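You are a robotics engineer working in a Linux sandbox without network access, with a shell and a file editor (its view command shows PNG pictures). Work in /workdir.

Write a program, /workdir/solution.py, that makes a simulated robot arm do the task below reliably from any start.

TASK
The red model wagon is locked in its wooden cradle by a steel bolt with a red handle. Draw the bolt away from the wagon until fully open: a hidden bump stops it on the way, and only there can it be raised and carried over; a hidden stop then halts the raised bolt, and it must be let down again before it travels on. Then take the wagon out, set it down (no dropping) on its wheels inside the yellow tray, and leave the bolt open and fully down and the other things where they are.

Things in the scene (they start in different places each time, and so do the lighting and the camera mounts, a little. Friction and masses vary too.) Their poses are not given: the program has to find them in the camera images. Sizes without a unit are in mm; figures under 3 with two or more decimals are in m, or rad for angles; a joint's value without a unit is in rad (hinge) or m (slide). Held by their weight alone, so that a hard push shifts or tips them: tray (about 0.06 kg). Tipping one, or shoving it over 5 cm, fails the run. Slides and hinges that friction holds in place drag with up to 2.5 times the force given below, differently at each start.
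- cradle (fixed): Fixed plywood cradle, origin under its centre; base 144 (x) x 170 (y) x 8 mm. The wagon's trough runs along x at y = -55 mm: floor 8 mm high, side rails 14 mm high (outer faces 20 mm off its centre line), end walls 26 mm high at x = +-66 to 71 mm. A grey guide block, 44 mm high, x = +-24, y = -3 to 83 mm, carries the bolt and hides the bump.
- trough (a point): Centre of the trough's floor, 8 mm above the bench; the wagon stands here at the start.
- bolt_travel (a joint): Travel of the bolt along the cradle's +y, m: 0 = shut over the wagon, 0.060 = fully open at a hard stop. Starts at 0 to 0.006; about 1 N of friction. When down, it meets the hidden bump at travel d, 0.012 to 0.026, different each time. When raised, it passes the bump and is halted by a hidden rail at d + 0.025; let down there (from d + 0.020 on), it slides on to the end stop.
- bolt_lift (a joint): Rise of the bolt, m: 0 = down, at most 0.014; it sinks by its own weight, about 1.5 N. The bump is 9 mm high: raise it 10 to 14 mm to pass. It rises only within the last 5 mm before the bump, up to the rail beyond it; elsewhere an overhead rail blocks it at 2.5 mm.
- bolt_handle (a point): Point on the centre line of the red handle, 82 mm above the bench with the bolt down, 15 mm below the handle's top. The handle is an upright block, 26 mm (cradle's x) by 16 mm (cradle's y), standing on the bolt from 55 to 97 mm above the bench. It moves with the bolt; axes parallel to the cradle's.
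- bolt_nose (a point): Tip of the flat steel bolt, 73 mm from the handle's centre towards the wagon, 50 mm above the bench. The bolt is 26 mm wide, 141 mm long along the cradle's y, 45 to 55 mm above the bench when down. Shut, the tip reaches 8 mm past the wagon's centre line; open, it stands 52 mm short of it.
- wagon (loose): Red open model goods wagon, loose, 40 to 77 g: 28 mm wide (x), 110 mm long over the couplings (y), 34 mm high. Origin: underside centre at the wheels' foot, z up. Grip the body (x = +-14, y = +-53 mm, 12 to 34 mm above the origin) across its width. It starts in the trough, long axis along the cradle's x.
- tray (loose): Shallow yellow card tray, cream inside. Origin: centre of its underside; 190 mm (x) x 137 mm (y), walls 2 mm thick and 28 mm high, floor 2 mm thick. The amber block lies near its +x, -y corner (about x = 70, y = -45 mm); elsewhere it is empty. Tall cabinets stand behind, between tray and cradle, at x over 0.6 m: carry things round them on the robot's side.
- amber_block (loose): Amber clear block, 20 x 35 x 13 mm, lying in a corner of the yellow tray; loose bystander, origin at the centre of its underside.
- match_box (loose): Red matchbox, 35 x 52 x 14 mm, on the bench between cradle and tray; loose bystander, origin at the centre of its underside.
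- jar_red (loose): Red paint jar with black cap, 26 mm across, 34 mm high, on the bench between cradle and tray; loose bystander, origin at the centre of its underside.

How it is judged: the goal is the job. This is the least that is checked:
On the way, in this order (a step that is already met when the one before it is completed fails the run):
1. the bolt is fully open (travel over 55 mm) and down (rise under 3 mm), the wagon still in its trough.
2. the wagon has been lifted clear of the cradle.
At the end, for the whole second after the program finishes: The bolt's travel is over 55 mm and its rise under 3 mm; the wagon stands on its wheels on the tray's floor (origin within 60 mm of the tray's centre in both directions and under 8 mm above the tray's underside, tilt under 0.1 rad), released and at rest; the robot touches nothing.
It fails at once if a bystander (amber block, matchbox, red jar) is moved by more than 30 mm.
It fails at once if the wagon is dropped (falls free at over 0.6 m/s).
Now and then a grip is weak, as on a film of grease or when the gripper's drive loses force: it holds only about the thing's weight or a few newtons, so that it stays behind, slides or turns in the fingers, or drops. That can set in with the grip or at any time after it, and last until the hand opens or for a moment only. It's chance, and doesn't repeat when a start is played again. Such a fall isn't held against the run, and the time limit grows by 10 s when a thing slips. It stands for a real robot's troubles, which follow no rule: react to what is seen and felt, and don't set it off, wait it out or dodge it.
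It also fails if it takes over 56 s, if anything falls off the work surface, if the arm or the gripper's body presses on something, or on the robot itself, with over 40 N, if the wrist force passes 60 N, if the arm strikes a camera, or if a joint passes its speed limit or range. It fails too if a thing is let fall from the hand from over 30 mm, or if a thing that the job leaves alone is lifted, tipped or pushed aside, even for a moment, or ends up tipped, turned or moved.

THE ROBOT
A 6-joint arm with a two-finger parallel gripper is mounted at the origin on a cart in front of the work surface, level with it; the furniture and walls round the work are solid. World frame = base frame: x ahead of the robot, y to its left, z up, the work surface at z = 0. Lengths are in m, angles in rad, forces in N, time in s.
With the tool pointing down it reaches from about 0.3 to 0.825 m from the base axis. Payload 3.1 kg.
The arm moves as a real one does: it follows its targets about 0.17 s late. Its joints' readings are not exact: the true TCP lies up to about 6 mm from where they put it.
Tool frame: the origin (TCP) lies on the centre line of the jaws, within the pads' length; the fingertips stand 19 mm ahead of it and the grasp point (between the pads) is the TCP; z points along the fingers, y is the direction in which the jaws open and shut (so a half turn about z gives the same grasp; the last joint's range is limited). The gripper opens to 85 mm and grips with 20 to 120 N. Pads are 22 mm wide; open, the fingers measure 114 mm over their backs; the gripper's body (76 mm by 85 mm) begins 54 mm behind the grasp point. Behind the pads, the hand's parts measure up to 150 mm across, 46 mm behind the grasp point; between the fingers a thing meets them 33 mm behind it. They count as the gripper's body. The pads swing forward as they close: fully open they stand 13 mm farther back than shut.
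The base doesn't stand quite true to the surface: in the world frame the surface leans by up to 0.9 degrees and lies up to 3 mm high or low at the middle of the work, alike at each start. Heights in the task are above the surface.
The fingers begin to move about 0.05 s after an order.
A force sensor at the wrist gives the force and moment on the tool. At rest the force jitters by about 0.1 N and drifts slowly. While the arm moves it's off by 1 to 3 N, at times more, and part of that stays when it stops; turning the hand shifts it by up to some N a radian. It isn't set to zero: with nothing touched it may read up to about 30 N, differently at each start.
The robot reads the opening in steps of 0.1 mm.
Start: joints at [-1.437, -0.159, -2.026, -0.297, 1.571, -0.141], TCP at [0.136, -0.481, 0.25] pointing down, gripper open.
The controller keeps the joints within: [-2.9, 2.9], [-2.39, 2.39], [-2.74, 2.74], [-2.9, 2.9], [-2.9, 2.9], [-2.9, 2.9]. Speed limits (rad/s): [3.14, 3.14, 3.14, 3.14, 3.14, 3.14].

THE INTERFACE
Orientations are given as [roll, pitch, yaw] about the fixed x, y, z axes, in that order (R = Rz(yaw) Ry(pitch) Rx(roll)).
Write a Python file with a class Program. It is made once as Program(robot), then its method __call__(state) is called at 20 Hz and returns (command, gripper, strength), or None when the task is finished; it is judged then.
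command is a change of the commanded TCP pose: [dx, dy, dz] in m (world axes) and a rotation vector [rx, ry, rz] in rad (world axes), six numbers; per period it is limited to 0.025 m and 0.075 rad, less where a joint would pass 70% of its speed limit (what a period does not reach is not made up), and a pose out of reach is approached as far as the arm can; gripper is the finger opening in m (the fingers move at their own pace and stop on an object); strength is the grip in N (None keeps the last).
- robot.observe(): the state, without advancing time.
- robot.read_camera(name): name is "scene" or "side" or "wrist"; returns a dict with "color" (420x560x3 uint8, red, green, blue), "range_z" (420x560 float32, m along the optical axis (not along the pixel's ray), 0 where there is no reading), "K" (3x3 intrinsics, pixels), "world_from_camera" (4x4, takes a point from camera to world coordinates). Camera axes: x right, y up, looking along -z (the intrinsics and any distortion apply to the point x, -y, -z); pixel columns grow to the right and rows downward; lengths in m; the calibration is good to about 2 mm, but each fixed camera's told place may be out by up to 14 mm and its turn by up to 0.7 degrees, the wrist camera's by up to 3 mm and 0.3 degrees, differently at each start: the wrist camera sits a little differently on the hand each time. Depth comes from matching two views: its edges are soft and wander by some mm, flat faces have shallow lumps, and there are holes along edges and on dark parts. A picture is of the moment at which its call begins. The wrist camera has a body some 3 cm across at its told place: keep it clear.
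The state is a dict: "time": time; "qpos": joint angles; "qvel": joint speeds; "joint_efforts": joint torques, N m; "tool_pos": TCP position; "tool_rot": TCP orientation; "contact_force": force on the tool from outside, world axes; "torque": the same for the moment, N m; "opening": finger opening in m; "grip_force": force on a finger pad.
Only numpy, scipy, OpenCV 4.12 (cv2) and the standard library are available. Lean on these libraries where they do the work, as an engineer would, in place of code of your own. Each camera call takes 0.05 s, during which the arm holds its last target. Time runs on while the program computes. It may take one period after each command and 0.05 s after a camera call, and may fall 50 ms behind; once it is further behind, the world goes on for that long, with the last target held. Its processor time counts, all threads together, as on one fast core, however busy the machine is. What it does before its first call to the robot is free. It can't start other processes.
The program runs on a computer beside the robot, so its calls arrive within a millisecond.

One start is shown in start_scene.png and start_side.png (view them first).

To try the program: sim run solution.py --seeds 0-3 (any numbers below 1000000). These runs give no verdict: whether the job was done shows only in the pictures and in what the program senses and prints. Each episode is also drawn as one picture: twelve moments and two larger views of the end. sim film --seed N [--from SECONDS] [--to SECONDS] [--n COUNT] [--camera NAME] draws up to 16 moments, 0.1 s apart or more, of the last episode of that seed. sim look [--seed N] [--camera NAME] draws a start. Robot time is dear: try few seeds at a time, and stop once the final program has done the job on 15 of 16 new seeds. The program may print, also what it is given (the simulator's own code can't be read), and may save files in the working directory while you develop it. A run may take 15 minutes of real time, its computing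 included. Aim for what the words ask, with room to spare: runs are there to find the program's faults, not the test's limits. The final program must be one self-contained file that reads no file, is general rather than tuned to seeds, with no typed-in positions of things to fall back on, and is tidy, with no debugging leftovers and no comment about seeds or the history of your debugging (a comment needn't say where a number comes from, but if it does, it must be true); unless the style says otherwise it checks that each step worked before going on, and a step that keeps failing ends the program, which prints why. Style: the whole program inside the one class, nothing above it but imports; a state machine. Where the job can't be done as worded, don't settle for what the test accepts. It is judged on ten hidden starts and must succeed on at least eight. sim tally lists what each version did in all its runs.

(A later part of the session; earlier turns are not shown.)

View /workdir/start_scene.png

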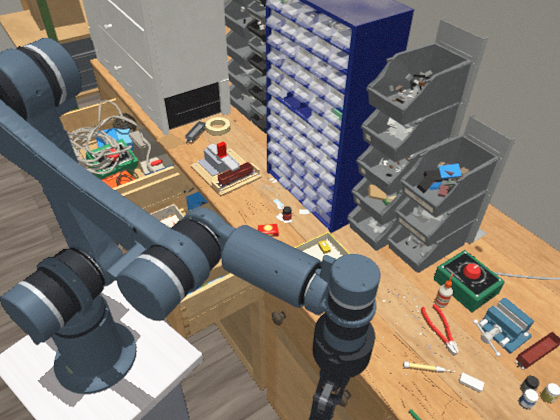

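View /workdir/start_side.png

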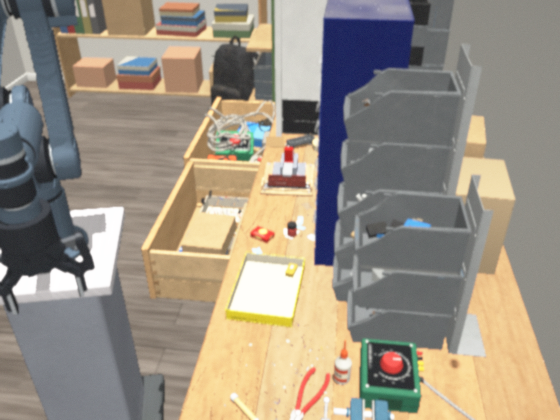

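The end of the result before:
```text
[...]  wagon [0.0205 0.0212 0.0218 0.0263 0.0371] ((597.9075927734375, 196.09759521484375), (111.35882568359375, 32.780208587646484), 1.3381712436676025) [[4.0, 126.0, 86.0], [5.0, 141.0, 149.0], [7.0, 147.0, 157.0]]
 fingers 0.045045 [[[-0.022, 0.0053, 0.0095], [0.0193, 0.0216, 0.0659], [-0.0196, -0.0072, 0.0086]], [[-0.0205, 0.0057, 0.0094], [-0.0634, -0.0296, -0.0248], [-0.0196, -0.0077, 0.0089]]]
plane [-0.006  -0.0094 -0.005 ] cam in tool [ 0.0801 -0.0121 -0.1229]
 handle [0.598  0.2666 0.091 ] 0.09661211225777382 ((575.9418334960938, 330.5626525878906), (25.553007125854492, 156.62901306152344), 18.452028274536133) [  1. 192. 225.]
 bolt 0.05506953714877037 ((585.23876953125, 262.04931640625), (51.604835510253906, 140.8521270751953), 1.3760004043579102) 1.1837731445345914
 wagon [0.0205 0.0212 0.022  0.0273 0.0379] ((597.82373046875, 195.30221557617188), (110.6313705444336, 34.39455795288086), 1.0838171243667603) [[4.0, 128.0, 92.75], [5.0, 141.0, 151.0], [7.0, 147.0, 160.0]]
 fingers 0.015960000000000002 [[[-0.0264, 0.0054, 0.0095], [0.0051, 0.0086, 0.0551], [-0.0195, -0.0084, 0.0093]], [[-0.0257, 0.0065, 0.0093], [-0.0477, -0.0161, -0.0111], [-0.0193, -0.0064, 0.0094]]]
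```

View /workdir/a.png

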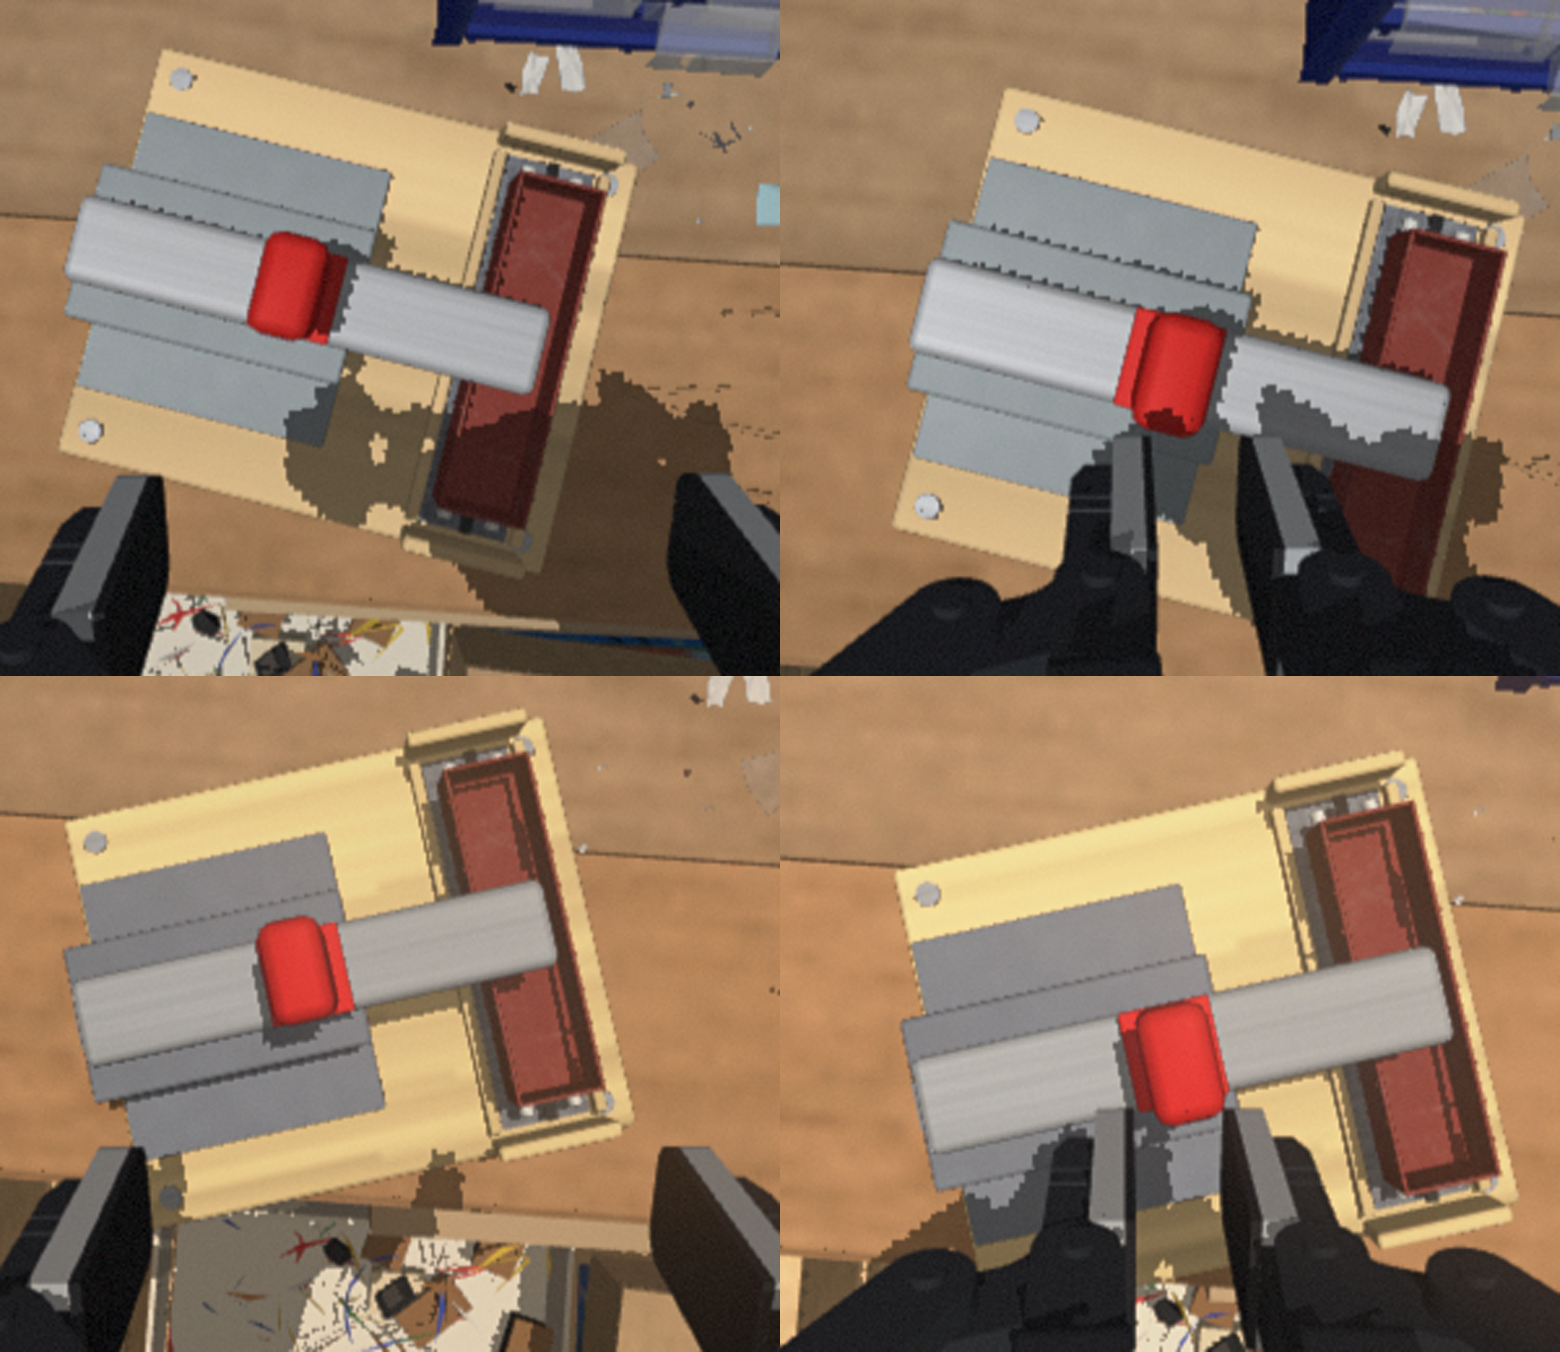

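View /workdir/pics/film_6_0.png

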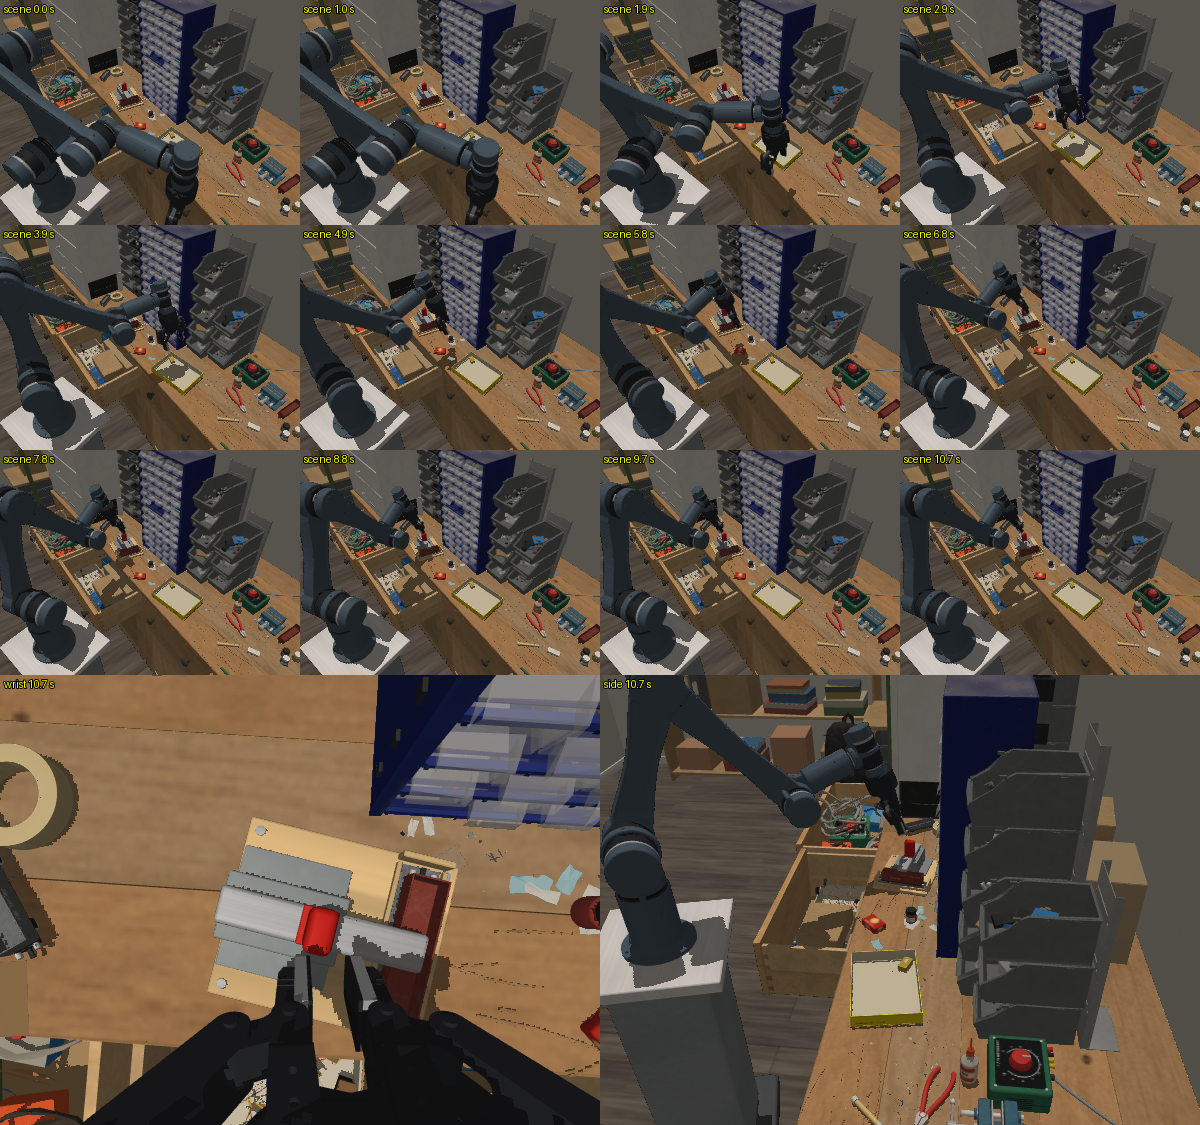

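```bash
cd /workdir; cat > solution.py <<'E'
import cv2
import numpy as np
from scipy.interpolate import PchipInterpolator
from scipy.spatial.transform import Rotation


class Program:
    """Unbolts the model wagon and sets it down in the tray.

    A state machine: each state is a generator method that yields one motion
    command per period and returns the name of the next state.
    """

    PERIOD = 0.05
    UP = np.array([0.0, 0.0, 1.0])
    MAX_TRIES = 4

    # The hand leans back about its jaw axis. That keeps the wrist camera away
    # from the cabinets and points it straight down.
    LEAN = 0.35
    LANE_X = 0.50           # the cabinets stand at x over 0.6 m
    VIEW_HEIGHT = 0.16      # of the TCP, clear of the raised handle
    CARRY_HEIGHT = 0.060    # of the wagon's wheels

    BOLT_TOP = 0.055
    HANDLE_TOP = 0.097
    HANDLE_WIDTH = 0.016
    HANDLE_GRIP = 0.085     # TCP above the bench with the bolt down
    HANDLE_SHUT = 0.065     # shut handle's distance from the wagon's centre line
    BOLT_RAISED = 0.012
    BOLT_OPEN = 0.055

    WAGON_WIDTH = 0.028
    WAGON_FLOOR = 0.013     # inner floor above the wheels' foot
    WAGON_RIM = 0.034
    WAGON_GRIP = 0.032      # TCP above the wheels' foot

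    TRAY_SIZE = (0.190, 0.137)
    TRAY_RIM = 0.028
    TRAY_FLOOR = 0.002
    TRAY_DIAGONAL = 0.70    # wagon's angle to the tray: ends clear of the amber block

    def __init__(self, robot):
        self.robot = robot
        self.state = "survey"
        self.routine = None
        self.tries = {}
        self.jaw = 0.085
        self.strength = 40.0
        self.camera_bias = np.zeros(3)
        self.trough = None
        self.pixels = np.mgrid[:420, :560].astype(np.float32)

    def __call__(self, state):
        self.sense(state)
        while self.state != "done":
            if self.routine is None:
                self.routine = getattr(self, self.state)()
            try:
                return next(self.routine), self.jaw, self.strength
            except StopIteration as end:
                self.state, self.routine = end.value, None
        return None

    def retry(self, state, why):
        """Go to a state again after a failed check, or give up."""
        self.tries[why] = self.tries.get(why, 0) + 1
        if self.tries[why] >= self.MAX_TRIES:
            print(f"{self.time:.1f} s: giving up, {why}")
            return "done"
        print(f"{self.time:.1f} s: {why}; trying again")
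        return state

    # ---------------------------------------------------------------- states

    def survey(self):
        """Find the tray and the handle roughly with the fixed cameras."""
        self.resync()
        self.calibrate_wrist()
        tray = handle = None
        for name in ("side", "scene"):
            view = self.look(name)
            tray = self.spot_tray(view) if tray is None else tray
            found = self.spot_handle(view)
            handle = handle if found is None else found
        if tray is None or handle is None:
            yield from self.wait(0.2)
            return self.retry("survey", "the fixed cameras do not show the tray and the handle")
        self.tray, self.handle, self.yaw = tray, handle, 0.0
        return "measure_tray"

    def measure_tray(self):
        yield from self.view_from_above(self.tray, -1.0)
        found = self.find_tray(self.look_down())
        if found is None:
            return self.retry("measure_tray", "the tray's rim is not seen")
        self.tray, self.tray_yaw = found
        return "measure_bolt"

    def measure_bolt(self):
        yield from self.view_from_above(self.handle, self.yaw)
        if not self.find_bolt(self.look_down()):
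            return self.retry("measure_bolt", "the bolt is not seen")
        if self.travel(self.handle) > self.BOLT_OPEN and self.rise < 0.002:
            self.wagon, self.wagon_yaw = self.trough, self.yaw
            return "measure_wagon"
        return "grip_handle"

    def grip_handle(self):
        self.jaw = 0.042
        grip = self.handle - (self.HANDLE_TOP - self.HANDLE_GRIP) * self.UP
        yield from self.move([grip + 0.045 * self.UP], self.hand(self.yaw))
        yield from self.settle()
        self.tare()
        if not (yield from self.move([grip], speed=0.07, limit=10.0)):
            return self.retry("release_handle", "the fingers met something on the way to the handle")
        yield from self.settle()
        self.tare()
        yield from self.close_jaws()
        if not self.holds(self.HANDLE_WIDTH):
            return self.retry("release_handle", "the handle is not between the fingers")
        self.bolt_down = self.tcp - self.rise * self.normal
        return "raise_bolt" if self.rise > 0.004 else "draw_bolt"

    def draw_bolt(self):
        """Slide the lowered bolt until it meets the bump or the end stop."""
        stopped = yield from self.slide(self.axis, 0.064 - self.travel(self.tcp), 0.016)
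        if not self.holds(self.HANDLE_WIDTH):
            return self.retry("release_handle", "the handle slipped while drawing")
        if self.travel(self.tcp) > self.BOLT_OPEN:
            return "release_handle"
        if not stopped or self.travel(self.tcp) > 0.032:
            return self.retry("release_handle", "the bolt stuck beyond the bump")
        return "raise_bolt"

    def raise_bolt(self):
        """Lift the bolt to clear the bump, and check its height by eye."""
        rise = (self.tcp - self.bolt_down) @ self.normal
        yield from self.slide(self.normal, self.BOLT_RAISED - rise, 0.02)
        rise = self.bolt_rise(self.look_down(), self.tcp)
        if not rise > 0.0098:
            return self.retry("lower_and_release", "the bolt did not rise")
        return "carry_bolt"

    def carry_bolt(self):
        """Slide the raised bolt over the bump until the rail halts it."""
        stopped = yield from self.slide(self.axis, 0.032, 0.016)
        if not (stopped and self.holds(self.HANDLE_WIDTH) and self.travel(self.tcp) > 0.030):
            return self.retry("lower_and_release", "the raised bolt did not reach the rail")
        return "lower_bolt"

    def lower_bolt(self):
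        yield from self.let_bolt_down()
        if not self.bolt_rise(self.look_down(), self.tcp) < 0.002:
            return self.retry("release_handle", "the bolt did not go down")
        return "draw_bolt"

    def lower_and_release(self):
        yield from self.let_bolt_down()
        return "release_handle"

    def release_handle(self):
        self.jaw = 0.042
        yield from self.wait(0.35)
        self.handle = self.tcp.copy()
        yield from self.move([self.target + 0.045 * self.UP], speed=0.15)
        return "measure_bolt"

    def measure_wagon(self):
        self.jaw = 0.085
        yield from self.view_from_above(self.wagon, self.wagon_yaw)
        found = self.find_wagon(self.look_down())
        if found is None:
            return self.retry("measure_wagon", "the wagon is not seen")
        self.wagon, self.wagon_yaw = found
        return "grip_wagon"

    def grip_wagon(self):
        self.jaw = 0.046
        grip = self.wagon + self.WAGON_GRIP * self.UP
        yield from self.move([grip + 0.04 * self.UP], self.hand(self.wagon_yaw))
        yield from self.settle()
        self.tare()
        if not (yield from self.move([grip], speed=0.06, limit=8.0)):
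            return self.retry("release_wagon", "the fingers met something on the way to the wagon")
        yield from self.settle()
        yield from self.close_jaws()
        if not self.holds(self.WAGON_WIDTH):
            return self.retry("release_wagon", "the wagon is not between the fingers")
        return "lift_wagon"

    def lift_wagon(self):
        height = self.CARRY_HEIGHT + self.WAGON_GRIP - self.height(self.target)
        yield from self.move([self.target + height * self.UP], speed=0.08)
        if not self.holds(self.WAGON_WIDTH):
            return self.retry("release_wagon", "the wagon stayed behind")
        return "carry_wagon"

    def carry_wagon(self):
        over = self.tray + (self.CARRY_HEIGHT + self.WAGON_GRIP) * self.UP
        yield from self.move(self.route(over), self.hand(self.tray_yaw + self.TRAY_DIAGONAL), speed=0.18)
        yield from self.settle()
        self.look_down()
        return "set_down"

    def set_down(self):
        rest = self.tray + (self.TRAY_FLOOR + self.WAGON_GRIP) * self.UP
        self.tare()
        yield from self.move([rest + 0.005 * self.UP], speed=0.08, limit=6.0)
        yield from self.settle()
        self.tare()
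        yield from self.slide(-self.UP, 0.012, 0.008, limit=3.0, relief=0.0)
        self.wagon, self.wagon_yaw = rest, self.tray_yaw + self.TRAY_DIAGONAL
        self.jaw = 0.046
        yield from self.wait(0.4)
        yield from self.move([self.target + 0.06 * self.UP], speed=0.12)
        yield from self.view_from_above(self.wagon, self.wagon_yaw)
        print(self.find_wagon(self.look_down()), self.tray)
        return "done"

    def release_wagon(self):
        self.jaw = 0.046
        yield from self.wait(0.4)
        yield from self.move([self.target + 0.06 * self.UP], speed=0.12)
        return "measure_wagon"

    # ---------------------------------------------------------------- motion

    def sense(self, state):
        self.time = state["time"]
        self.tcp = np.array(state["tool_pos"])
        self.tool = Rotation.from_euler("xyz", state["tool_rot"])
        self.raw_force = np.array(state["contact_force"])
        self.opening = state["opening"]
        self.grip_force = state["grip_force"]
        self.joint_speed = np.abs(state["qvel"]).max()

    def resync(self):
        """Take the resting arm's pose as the commanded one."""
        self.target, self.target_rot = self.tcp.copy(), self.tool
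        self.tare()

    def tare(self):
        self.force_zero = self.raw_force.copy()

    def force(self):
        return self.raw_force - self.force_zero

    def holds(self, width):
        return abs(self.opening - width) < 0.004

    def hand(self, yaw):
        return Rotation.from_euler("xyz", [np.pi, -self.LEAN, yaw])

    def command(self, position, rotation=None):
        rotation = self.target_rot if rotation is None else rotation
        change = np.r_[position - self.target, (rotation * self.target_rot.inv()).as_rotvec()]
        self.target, self.target_rot = np.array(position), rotation
        return change

    def wait(self, seconds):
        for _ in range(round(seconds / self.PERIOD)):
            yield np.zeros(6)

    def settle(self):
        yield from self.wait(0.25)
        for _ in range(10):
            if self.joint_speed < 0.015:
                break
            yield np.zeros(6)

    def close_jaws(self):
        self.jaw = 0.0
        yield from self.wait(0.2)
        for _ in range(20):
            before = self.opening
            yield from self.wait(0.1)
            if before - self.opening < 0.0003:
                break

    def move(self, points, rotation=None, speed=0.35, limit=25.0):
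        """Follow a smooth path through the points; False if a force ends it early."""
        points = np.array([self.target, *points])
        knots = np.r_[0.0, np.cumsum(np.linalg.norm(np.diff(points, axis=0), axis=1) + 1e-6)]
        path = PchipInterpolator(knots / knots[-1], points)
        start = self.target_rot
        turn = np.zeros(3) if rotation is None else (rotation * start.inv()).as_rotvec()
        seconds = max(np.pi / 2 * max(knots[-1] / speed, np.linalg.norm(turn) / 1.2),
                      np.pi * np.sqrt(knots[-1] / 2.0))
        for phase in np.linspace(0.0, np.pi, int(seconds / self.PERIOD) + 2)[1:]:
            if np.linalg.norm(self.force()) > limit:
                yield self.command(self.tcp)
                return False
            share = (1.0 - np.cos(phase)) / 2
            yield self.command(path(share), Rotation.from_rotvec(share * turn) * start)
        return True

    def slide(self, direction, distance, speed, limit=7.0, relief=0.0015):
        """Creep along a line, giving way to side forces; True if a stop is felt.

        At a stop the hand backs off by the relief, so that nothing is left pressing.
        """
        goal = self.tcp @ direction + distance
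        idle = 0
        while idle < 6:
            force = self.force()
            along = force @ direction
            if -along > limit:
                lead = (self.target - self.tcp) @ direction
                yield self.command(self.target - (lead + relief) * direction)
                yield from self.settle()
                return True
            side = force - along * direction
            give = np.clip(3e-5 * (side - np.clip(side, -3.0, 3.0)), -3e-4, 3e-4)
            advance = np.clip(goal - self.target @ direction, 0.0, speed * self.PERIOD)
            idle += advance < 1e-5
            yield self.command(self.target + advance * direction + give)
        return False

    def let_bolt_down(self):
        yield from self.slide(-self.normal, (self.tcp - self.bolt_down) @ self.normal, 0.02, relief=0.0)

    def route(self, goal):
        """Waypoints to the goal that keep to the robot's side of the cabinets."""
        span = goal - self.target
        if abs(span[1]) < 0.2:
            return [goal]
        points = [self.target + share * span for share in (0.35, 0.75)]
        for point in points:
            point[0] = min(point[0], self.LANE_X)
        return [*points, goal]

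    def view_from_above(self, point, yaw):
        hand = self.hand(yaw)
        goal = point - hand.apply(self.camera_offset)
        goal[2] = self.VIEW_HEIGHT
        yield from self.move(self.route(goal), hand)
        yield from self.settle()
        self.resync()

    # ------------------------------------------------------------ perception

    def look(self, name):
        """A picture as world points, with its colours as hue, saturation and value."""
        shot = self.robot.read_camera(name)
        K, pose, depth = shot["K"], shot["world_from_camera"], shot["range_z"]
        eye = pose[:3, 3].copy()
        if name == "wrist":
            eye -= self.tool.apply(self.camera_bias)
        rows, columns = self.pixels
        rays = cv2.merge([(columns - float(K[0, 2])) / float(K[0, 0]),
                          (float(K[1, 2]) - rows) / float(K[1, 1]), -np.ones_like(rows)])
        rays = cv2.transform(rays, pose[:3, :3])
        hue, sat, val = cv2.split(cv2.cvtColor(shot["color"], cv2.COLOR_RGB2HSV))
        return {"eye": eye, "rays": rays, "points": rays * depth[..., None] + eye.astype(np.float32),
                "valid": depth > 0, "hue": hue, "sat": sat, "val": val,
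                "red": ((hue < 9) | (hue > 170)) & (sat > 105) & (val > 20),
                "yellow": (hue > 22) & (hue < 36) & (sat > 130)}

    def look_down(self):
        """A wrist picture with heights above the bench, whose plane is fitted anew."""
        view = self.look("wrist")
        points = view["points"][::5, ::5][view["valid"][::5, ::5]].astype(float)
        points = points[np.abs(points[:, 2]) < 0.02]
        design = np.c_[points[:, :2], np.ones(len(points))]
        counts, edges = np.histogram(points[:, 2], bins=20, range=(-0.02, 0.02))
        self.bench = np.array([0.0, 0.0, edges[counts.argmax()] + 0.001])
        for tolerance in (0.003, 0.002, 0.002, 0.0015):
            near = np.abs(design @ self.bench - points[:, 2]) < tolerance
            self.bench = np.linalg.lstsq(design[near], points[near, 2], rcond=None)[0]
        self.normal = np.r_[-self.bench[:2], 1.0]
        view["height"] = np.where(view["valid"], self.height(view["points"]), -1.0)
        return view

    def height(self, points):
        return points @ self.normal.astype(points.dtype) - float(self.bench[2])

    def on_level(self, view, mask, height):
        """Where the masked pixels' rays meet a level above the bench."""
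        rays = view["rays"][mask]
        return view["eye"] + rays * ((height - self.height(view["eye"])) / (rays @ self.normal))[:, None]

    def on_bench(self, xy, height=0.0):
        return np.r_[xy[:2], self.bench @ np.r_[xy[:2], 1.0] + height]

    @staticmethod
    def blobs(mask, least):
        """The mask's connected parts with at least so many pixels, largest first."""
        _, labels, stats, _ = cv2.connectedComponentsWithStats(mask.astype(np.uint8))
        areas = stats[1:, cv2.CC_STAT_AREA]
        return [labels == index + 1 for index in np.argsort(-areas)[:12] if areas[index] >= least]

    @staticmethod
    def rectangle(points):
        """Centre, length, width and heading of the least rectangle round the points."""
        centre, (first, second), angle = cv2.minAreaRect((1000 * points[:, :2]).astype(np.float32))
        heading = np.radians(angle if first > second else angle + 90)
        return np.array(centre) / 1000, max(first, second) / 1000, min(first, second) / 1000, heading

    @staticmethod
    def nearest_heading(heading, wanted):
        return wanted + (heading - wanted + np.pi / 2) % np.pi - np.pi / 2

    def calibrate_wrist(self):
        """The open pads stand evenly about the TCP: that shows the camera's sideways error."""
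        view = self.look("wrist")
        self.camera_offset = self.tool.inv().apply(view["eye"] - self.tcp)
        points = self.tool.inv().apply(view["points"][::2, ::2][view["valid"][::2, ::2]] - self.tcp)
        pads = points[(np.abs(points[:, 2]) < 0.02) & (np.abs(points[:, 0]) < 0.02), 1]
        left, right = pads[pads > 0], pads[pads < 0]
        if min(len(left), len(right)) > 30:
            error = (np.percentile(left, 10) + np.percentile(right, 90)) / 2
            self.camera_bias[1] += np.clip(error, -0.004, 0.004)

    def spot_tray(self, view):
        """The pale floor that adjoins the largest yellow wall."""
        low = view["valid"] & (np.abs(view["points"][..., 2] - 0.01) < 0.04)
        walls = self.blobs(low & view["yellow"] & (view["sat"] > 165), 60)
        if not walls:
            return None
        wall = np.median(view["points"][walls[0]], axis=0)
        for floor in self.blobs(low & (view["sat"] < 70) & (view["val"] > 120), 400):
            centre = self.rectangle(view["points"][floor])[0]
            if np.linalg.norm(centre - wall[:2]) < 0.13:
                return np.r_[centre, 0.0]
        return None

    def spot_handle(self, view):
        """The raised red thing with the most of both steel and red wagon round it."""
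        points, z = view["points"], view["points"][..., 2]
        red = view["valid"] & view["red"]
        steel = points[view["valid"] & (view["sat"] < 50) & (view["val"] > 90) & (np.abs(z - 0.04) < 0.03)]
        wagon = points[red & (view["sat"] < 190) & (np.abs(z - 0.02) < 0.03)]
        best, best_score = None, 20
        for blob in self.blobs(red & (np.abs(z - 0.085) < 0.035), 8):
            centre = np.median(points[blob], axis=0).astype(float)
            to_steel, to_wagon = (np.linalg.norm((part - centre)[:, :2], axis=1) for part in (steel, wagon))
            score = min(np.sum(to_steel < 0.07), np.sum(np.abs(to_wagon - 0.075) < 0.03))
            if score > best_score:
                best, best_score = centre, score
        return best

    def find_tray(self, view):
        """The centre of the tray's underside and its heading, from its rim."""
        raised = (view["height"] > 0.009) & (view["height"] < 0.036)
        for ring in self.blobs(cv2.dilate(raised.astype(np.uint8), np.ones((3, 3))), 500):
            rim = ring & view["yellow"]
            if rim.sum() < 100:
                continue
            centre, length, width, heading = self.rectangle(self.on_level(view, rim, self.TRAY_RIM))
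            if np.allclose((length, width), self.TRAY_SIZE, atol=0.012):
                return self.on_bench(centre), self.nearest_heading(heading, -np.pi / 2)
        return None

    def find_bolt(self, view):
        """Measure the handle's top, the bolt's axis and rise and, at first, the trough."""
        points, height = view["points"], view["height"]
        tops = self.blobs(view["red"] & (np.abs(height - self.HANDLE_TOP - 0.004) < 0.012), 200)
        if not tops:
            return False
        top = np.median(height[tops[0]])
        centre = self.rectangle(self.on_level(view, tops[0], top))[0]
        near = np.linalg.norm(points[..., :2] - centre, axis=-1) < 0.11
        level = top - self.HANDLE_TOP + self.BOLT_TOP
        parts = self.blobs(near & (np.abs(height - level) < 0.004) & (view["sat"] < 70), 500)[:2]
        if len(parts) < 2:
            return False
        _, length, _, heading = self.rectangle(points[parts[0] | parts[1]])
        if abs(length - 0.141) > 0.012:
            return False
        self.handle = self.on_bench(centre, top)
        if self.trough is None:
            wagon = points[near & view["red"] & (np.abs(height - 0.031) < 0.013)]
            if len(wagon) < 500:
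                return False
            outline = points[parts[0] | parts[1]][:, :2]
            axis = np.linalg.eigh(np.cov(outline.T))[1][:, 1]
            axis *= np.sign(np.median((centre - wagon[:, :2]) @ axis))
            gap = np.percentile((centre - wagon[:, :2]) @ axis, (3, 97)).mean()
            self.axis = np.r_[axis, self.bench[:2] @ axis]
            self.yaw = np.arctan2(-axis[0], axis[1])
            self.trough = self.on_bench(centre - gap * axis)
        self.rise = self.bolt_rise(view, self.handle)
        return np.isfinite(self.rise)

    def bolt_rise(self, view, handle):
        """The bolt's rise, from its top face on either side of the handle."""
        offset = view["points"][np.abs(view["height"] - self.BOLT_TOP - 0.007) < 0.012] - handle
        along, across = offset @ self.axis, offset @ np.cross(self.axis, self.UP)
        face = offset[(np.abs(np.abs(along) - 0.042) < 0.018) & (np.abs(across) < 0.008)] + handle
        return np.median(self.height(face)) - self.BOLT_TOP if len(face) > 50 else np.nan

    def travel(self, handle):
        return (handle - self.trough) @ self.axis - self.HANDLE_SHUT

    def find_wagon(self, view):
        """The foot of the wagon's wheels, at its centre, and its heading."""
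        height = view["height"]
        body = view["red"] & (height < 0.06)
        body = cv2.morphologyEx(body.astype(np.uint8), cv2.MORPH_OPEN, np.ones((3, 3)))
        for blob in self.blobs(body, 1000):
            foot = np.percentile(height[blob & view["valid"]], 25) - self.WAGON_FLOOR
            centre, length, width, heading = self.rectangle(self.on_level(view, blob, foot + self.WAGON_RIM))
            if abs(length - 0.106) < 0.012 and abs(width - self.WAGON_WIDTH) < 0.008:
                return self.on_bench(centre, foot), self.nearest_heading(heading, -0.6)
        return None
E
cat > wrap.txt <<'E'

import pickle, os, time
Base = Program
class Program(Base):
    def __init__(s, robot):
        s.L=[]; s.shots=[]
        class R:
            def read_camera(_, n):
                c=robot.read_camera(n); s.shots.append((s.state,n,s.st,c)); return c
        super().__init__(R()); s.last=None
    def __call__(s, st):
        s.st=st
        try: out=super().__call__(st)
        except Exception:
            import traceback; print(traceback.format_exc()); out=None
        s.L.append((s.state,st,s.target.copy(),s.force().copy()))
        if s.state!=s.last:
            s.last=s.state
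            print(f"{st['time']:.2f} {s.state} tcp {(s.tcp*1000).round(1)} F {s.force().round(1)} op {s.opening*1000:.1f} gf {s.grip_force:.0f}", f"trav {s.travel(s.tcp)*1000:.1f}" if s.trough is not None and 'wagon' not in s.state else '')
        if out is None or st['time']>55.8:
            i=0
            while os.path.exists(f'data/r{i}.pk'): i+=1
            pickle.dump((s.L,s.shots,{k:v for k,v in vars(s).items() if isinstance(v,(np.ndarray,float)) and k!='pixels'}),open(f'data/r{i}.pk','wb')); print('saved',i,'bias',s.camera_bias, 'yaw',s.yaw); return None
        return out
    def bolt_rise(s,*a):
        r=super().bolt_rise(*a); print('   rise',round(r*1000,2),'travel',round(s.travel(a[1])*1000,1)); return r
E
cat > t.py <<'E'
import pickle,numpy as np,time
from solution import Program
np.set_printoptions(precision=4,suppress=True,linewidth=200)
class R:
    def read_camera(s,n): return s.c
r=R()
for i in range(4):
    d=np.load(f'data/start{i}.npz'); p=Program(r)
    for n in('side','scene'):
        r.c={k:d[n+'_'+k] for k in('color','range_z','K','world_from_camera')}
        t=time.time();v=p.look(n);print(i,n,p.spot_tray(v),p.spot_handle(v),time.time()-t)
for i in range(2):
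    log,pics=pickle.load(open(f'data/sv{i}.pk','rb'));p=Program(r)
    w=[(s,c) for n,s,c in pics if n=='wrist']
    p.sense(w[0][0]);r.c=w[0][1];p.calibrate_wrist();t=time.time();print(p.camera_bias,p.find_tray(p.look_down()),time.time()-t)
    for k in(2,3):
        p.trough=None;p.sense(w[k][0]);r.c=w[k][1];t=time.time();print(p.find_bolt(p.look_down()),p.handle,p.yaw,p.rise,p.travel(p.handle),time.time()-t)
E
python3 t.py
```

```text
0 side [ 0.4819 -0.2206  0.    ] [0.605  0.2081 0.0605] 0.0643455982208252
0 scene None [0.6108 0.2004 0.067 ] 0.03329205513000488
1 side [ 0.5233 -0.28    0.    ] [ 0.6042 -0.484   0.0517] 0.02583026885986328
1 scene [ 0.5358 -0.2787  0.    ] [0.5977 0.2678 0.0698] 0.026534318923950195
2 side [ 0.5219 -0.2597  0.    ] [0.6028 0.2122 0.0703] 0.028963804244995117
2 scene [ 0.5202 -0.2586  0.    ] [0.5838 0.2152 0.0666] 0.02947092056274414
3 side None [ 0.6078 -0.4771  0.0536] 0.02961421012878418
3 scene [ 0.5186 -0.2288  0.    ] [0.5838 0.2041 0.0614] 0.027985811233520508
[0.     0.0002 0.    ] (array([ 0.4842, -0.2434, -0.0004]), np.float64(-1.6711969672586662)) 0.019457340240478516
True [0.6079 0.1972 0.0917] -0.4428963294868133 0.00035843491689147716 0.00437881202749521 0.06030464172363281
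True [0.6085 0.1976 0.0919] -0.4402858722012843 0.0003695603101158476 0.005770460988210838 0.049097299575805664
[ 0.     -0.0028  0.    ] (array([ 0.5135, -0.2946, -0.0006]), np.float64(-1.9640442859942855)) 0.016402006149291992
True [0.5967 0.2623 0.0914] 0.011447481255322627 0.00013648016229967502 0.002331141091838393 0.0504450798034668
True [0.5975 0.2632 0.0916] 0.008096316142486657 0.00021003975857467744 0.0031926886022053264 0.040230751037597656
```

```bash
cd /workdir; cat > t2.py <<'E'
import pickle,numpy as np,time,cv2
from solution import Program
np.set_printoptions(precision=3,suppress=True,linewidth=200)
class R:
    def read_camera(s,n): return s.c
r=R();ims=[]
for i in range(4):
    d=np.load(f'data/start{i}.npz'); p=Program(r);row=[]
    for n in('side','scene'):
        r.c={k:d[n+'_'+k] for k in('color','range_z','K','world_from_camera')}
        view=p.look(n)
        points, z = view["points"], view["points"][..., 2]
        red = view["valid"] & view["red"]
        sm=view["valid"] & (view["sat"] < 50) & (view["val"] > 130) & (np.abs(z - 0.04) < 0.03)
        wm=red & (view["val"] < 150) & (np.abs(z - 0.02) < 0.03)
        steel = points[sm]
        wagon = points[wm]
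        for blob in p.blobs(red & (np.abs(z - 0.085) < 0.035), 8):
            centre = np.median(points[blob], axis=0).astype(float)
            to_steel, to_wagon = (np.linalg.norm((part - centre)[:, :2], axis=1) for part in (steel, wagon))
            print(i,n,blob.sum(),centre,np.sum(to_steel < 0.07), np.sum(np.abs(to_wagon - 0.075) < 0.03))
        low = view["valid"] & (np.abs(z - 0.01) < 0.04)
        im=r.c['color']//3; im[low & view["yellow"] & (view["sat"] > 165)]=(255,255,0); im[low & (view["sat"] < 70) & (view["val"] > 120)]=255; im[wm]=(255,0,0)
        row.append(im)
    ims.append(np.vstack(row))
cv2.imwrite('a.png',np.hstack(ims)[...,::-1])
E
python3 t2.py
```

View /workdir/a.png

```text
0 side 243 [ 0.674 -0.501  0.055] 187 2
0 side 68 [0.605 0.208 0.061] 275 348
0 side 16 [ 0.596 -0.472  0.053] 238 52
0 scene 235 [ 0.669 -0.508  0.063] 102 0
0 scene 93 [0.611 0.2   0.067] 490 360
0 scene 21 [ 0.594 -0.484  0.064] 150 2
1 side 244 [ 0.682 -0.51   0.054] 183 0
1 side 49 [0.607 0.268 0.06 ] 171 289
1 side 12 [ 0.604 -0.484  0.052] 203 53
1 scene 247 [ 0.678 -0.501  0.062] 95 18
1 scene 95 [0.598 0.268 0.07 ] 295 290
2 side 386 [ 0.686 -0.499  0.066] 236 0
2 side 72 [0.603 0.212 0.07 ] 533 352
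2 side 14 [ 0.609 -0.467  0.061] 260 4
2 scene 212 [ 0.669 -0.491  0.058] 80 15
2 scene 111 [0.584 0.215 0.067] 363 383
2 scene 19 [ 0.598 -0.467  0.057] 130 13
3 side 332 [ 0.683 -0.509  0.057] 202 3
3 side 57 [0.588 0.204 0.06 ] 228 334
3 side 20 [ 0.608 -0.477  0.054] 234 39
3 scene 226 [ 0.677 -0.498  0.059] 55 57
3 scene 62 [0.584 0.204 0.061] 247 321
3 scene 20 [ 0.606 -0.474  0.056] 121 53
```

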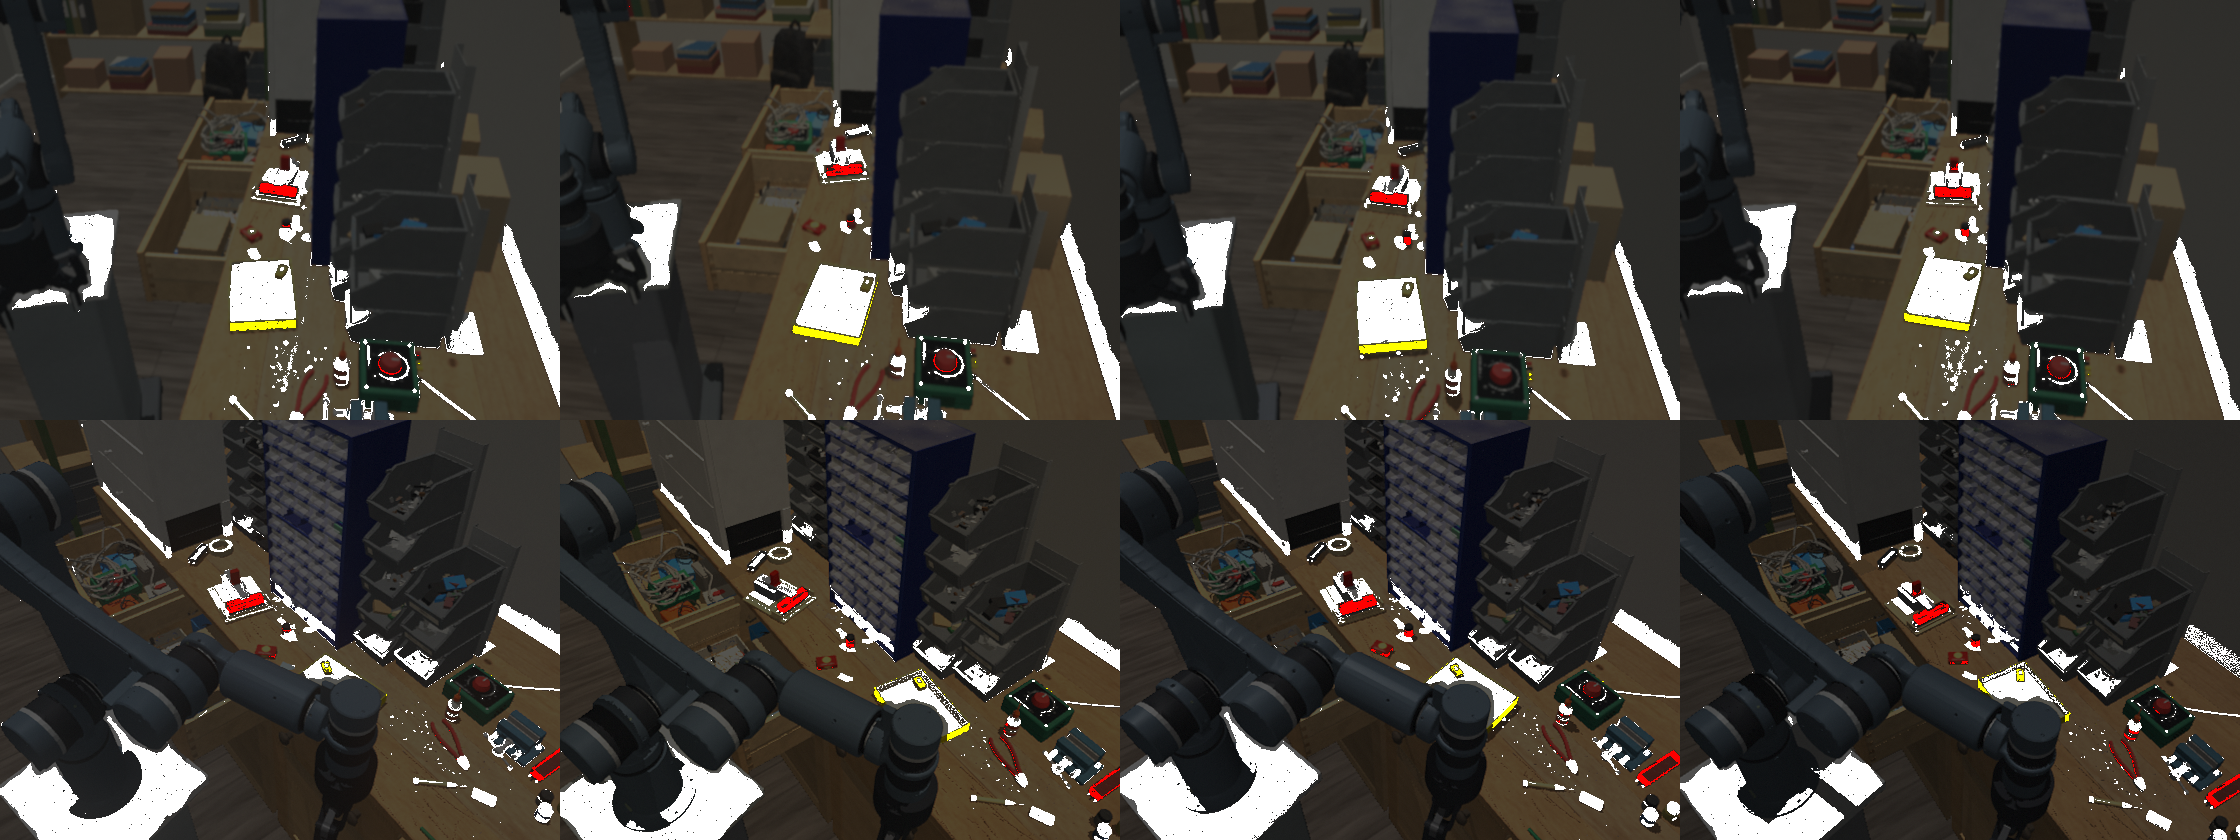

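```bash
cd /workdir; python3 - <<'E'
s=open('solution.py').read()
a=s.index('        tray = handle = None\n'); b=s.index('        if tray is None or handle is None')
s=s[:a]+'''        views = [self.look("side"), self.look("scene")]
        tray, handle = self.spot_tray(views), self.spot_handle(views)
'''+s[b:]
a=s.index('    def spot_tray'); b=s.index('    def find_tray')
s=s[:a]+'''    def spot_tray(self, views):
        """The pale floor that adjoins the largest yellow wall."""
        for view in views:
            low = view["valid"] & (np.abs(view["points"][..., 2] - 0.01) < 0.04)
            pale = (view["sat"] < 70) & (view["val"] > 90) & (low | ~view["valid"])
            floors = self.blobs(cv2.erode(pale.astype(np.uint8), np.ones((5, 5))), 400)
            for wall in self.blobs(low & view["yellow"] & (view["sat"] > 165), 60)[:1]:
                wall = np.median(view["points"][wall], axis=0)
                for floor in floors:
                    centre = view["points"][floor & view["valid"]].mean(axis=0, dtype=float)
                    if np.linalg.norm(centre - wall) < 0.14:
                        return centre
        return None

    def spot_handle(self, views):
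        """The raised red thing with the most of both steel and dark red wagon round it."""
        best, best_score = None, 40
        for view in views:
            points, z = view["points"], view["points"][..., 2]
            red = view["valid"] & view["red"]
            steel = points[view["valid"] & (view["sat"] < 50) & (view["val"] > 90) & (np.abs(z - 0.04) < 0.03)]
            wagon = points[red & (view["val"] < 160) & (np.abs(z - 0.02) < 0.03)]
            for blob in self.blobs(red & (np.abs(z - 0.085) < 0.035), 8):
                centre = np.median(points[blob], axis=0).astype(float)
                to_steel, to_wagon = (np.linalg.norm((part - centre)[:, :2], axis=1) for part in (steel, wagon))
                score = min(np.sum(to_steel < 0.07), np.sum(np.abs(to_wagon - 0.075) < 0.03))
                if score > best_score:
                    best, best_score = centre, score
        return best

'''+s[b:]
open('solution.py','w').write(s)
E
sed -i 's/p.spot_tray(v),p.spot_handle(v)/p.spot_tray([v]),p.spot_handle([v])/' t.py; python3 t.py | head -8; cat solution.py wrap.txt > dev.py; sim run dev.py --seeds 0
```

```text
0 side [ 0.4781 -0.219  -0.0064] [0.605  0.2081 0.0605] 0.0710909366607666
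0 scene None [0.6108 0.2004 0.067 ] 0.06680560111999512
1 side [ 0.5178 -0.2822 -0.0075] [0.607  0.2682 0.0597] 0.027127742767333984
1 scene [ 0.5488 -0.2673  0.0002] [0.5977 0.2678 0.0698] 0.021868228912353516
2 side [ 0.5182 -0.2567  0.0053] [0.6028 0.2122 0.0703] 0.02365875244140625
2 scene [ 0.5483 -0.266   0.0046] [0.5838 0.2152 0.0666] 0.03440976142883301
3 side [ 0.5145 -0.2244 -0.0074] [0.5881 0.2044 0.0597] 0.029633283615112305
3 scene [ 0.5407 -0.196  -0.0054] [0.5838 0.2041 0.0614] 0.03459930419921875
seed 0: ran (32.85 s)
  peaks (forces smoothed over 0.04 s; joint_speed as a share of its limit): {'wrist_N': 17.04, 'joint_speed': 0.36}
  printed:
    0.00 measure_tray tcp [ 133.9 -478.   242.6] F [0. 0. 0.] op 85.4 gf 0 
    2.45 measure_bolt tcp [ 451.6 -199.8  167.4] F [0. 0. 0.] op 85.0 gf 0 
       rise 0.38 travel 4.4
    4.70 grip_handle tcp [574.3 188.3 160.7] F [0. 0. 0.] op 85.0 gf 0 trav -18.2
    7.60 draw_bolt tcp [609.1 194.9  79.8] F [-0.8 -0.3  2.1] op 15.4 gf 45 trav 3.6
    9.65 raise_bolt tcp [618.9 214.7  79.5] F [-5.9 -7.4  6.9] op 15.4 gf 45 trav 25.8
       rise 11.45 travel 23.0
    10.50 carry_bolt tcp [617.5 212.4  90.8] F [ 2.8  0.3 -1.6] op 15.4 gf 44 trav 23.0
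    13.25 lower_bolt tcp [628.7 235.7  90. ] F [ 2.7  0.1 -1.6] op 15.4 gf 44 trav 48.9
       rise 0.33 travel 48.4
    14.15 draw_bolt tcp [628.6 235.2  79.5] F [-0.2  0.6  1.9] op 15.4 gf 45 trav 48.4
    16.30 release_handle tcp [634.3 246.5  79.2] F [-5.2 -2.7  9.1] op 15.4 gf 46 trav 61.1
    17.15 measure_bolt tcp [634.9 248.7 116.8] F [-0.4  0.4  1. ] op 42.0 gf 0 trav 62.9
       rise 0.29 travel 60.8
    18.00 measure_wagon tcp [599.  252.1 159.9] F [0. 0. 0.] op 42.0 gf 0 
    19.20 grip_wagon tcp [542.9 134.2 159.7] F [0. 0. 0.] op 84.9 gf 0 
    21.95 lift_wagon tcp [578.2 134.9  36.1] F [0.3 0.2 0.9] op 26.8 gf 43 
    23.00 carry_wagon tcp [578.3 135.   84.3] F [-0.4 -0.1 -0.3] op 26.8 gf 43 
    26.75 set_down tcp [ 482.1 -242.5   90.8] F [0. 0. 0.] op 26.8 gf 43 trav -445.4
    (array([ 0.48287152, -0.24278818,  0.00062592]), np.float64(-0.9724894910332583)) [ 0.48222699 -0.24321951 -0.00117897]
    31.50 done tcp [ 453.  -222.9  159.7] F [0. 0. 0.] op 46.0 gf 0 trav -441.1
    saved 0 bias [0.         0.00021832 0.        ] yaw -0.45199900971882434
seed 0 drawn, picture: /workdir/pics/film_7_0.png
1 run
```

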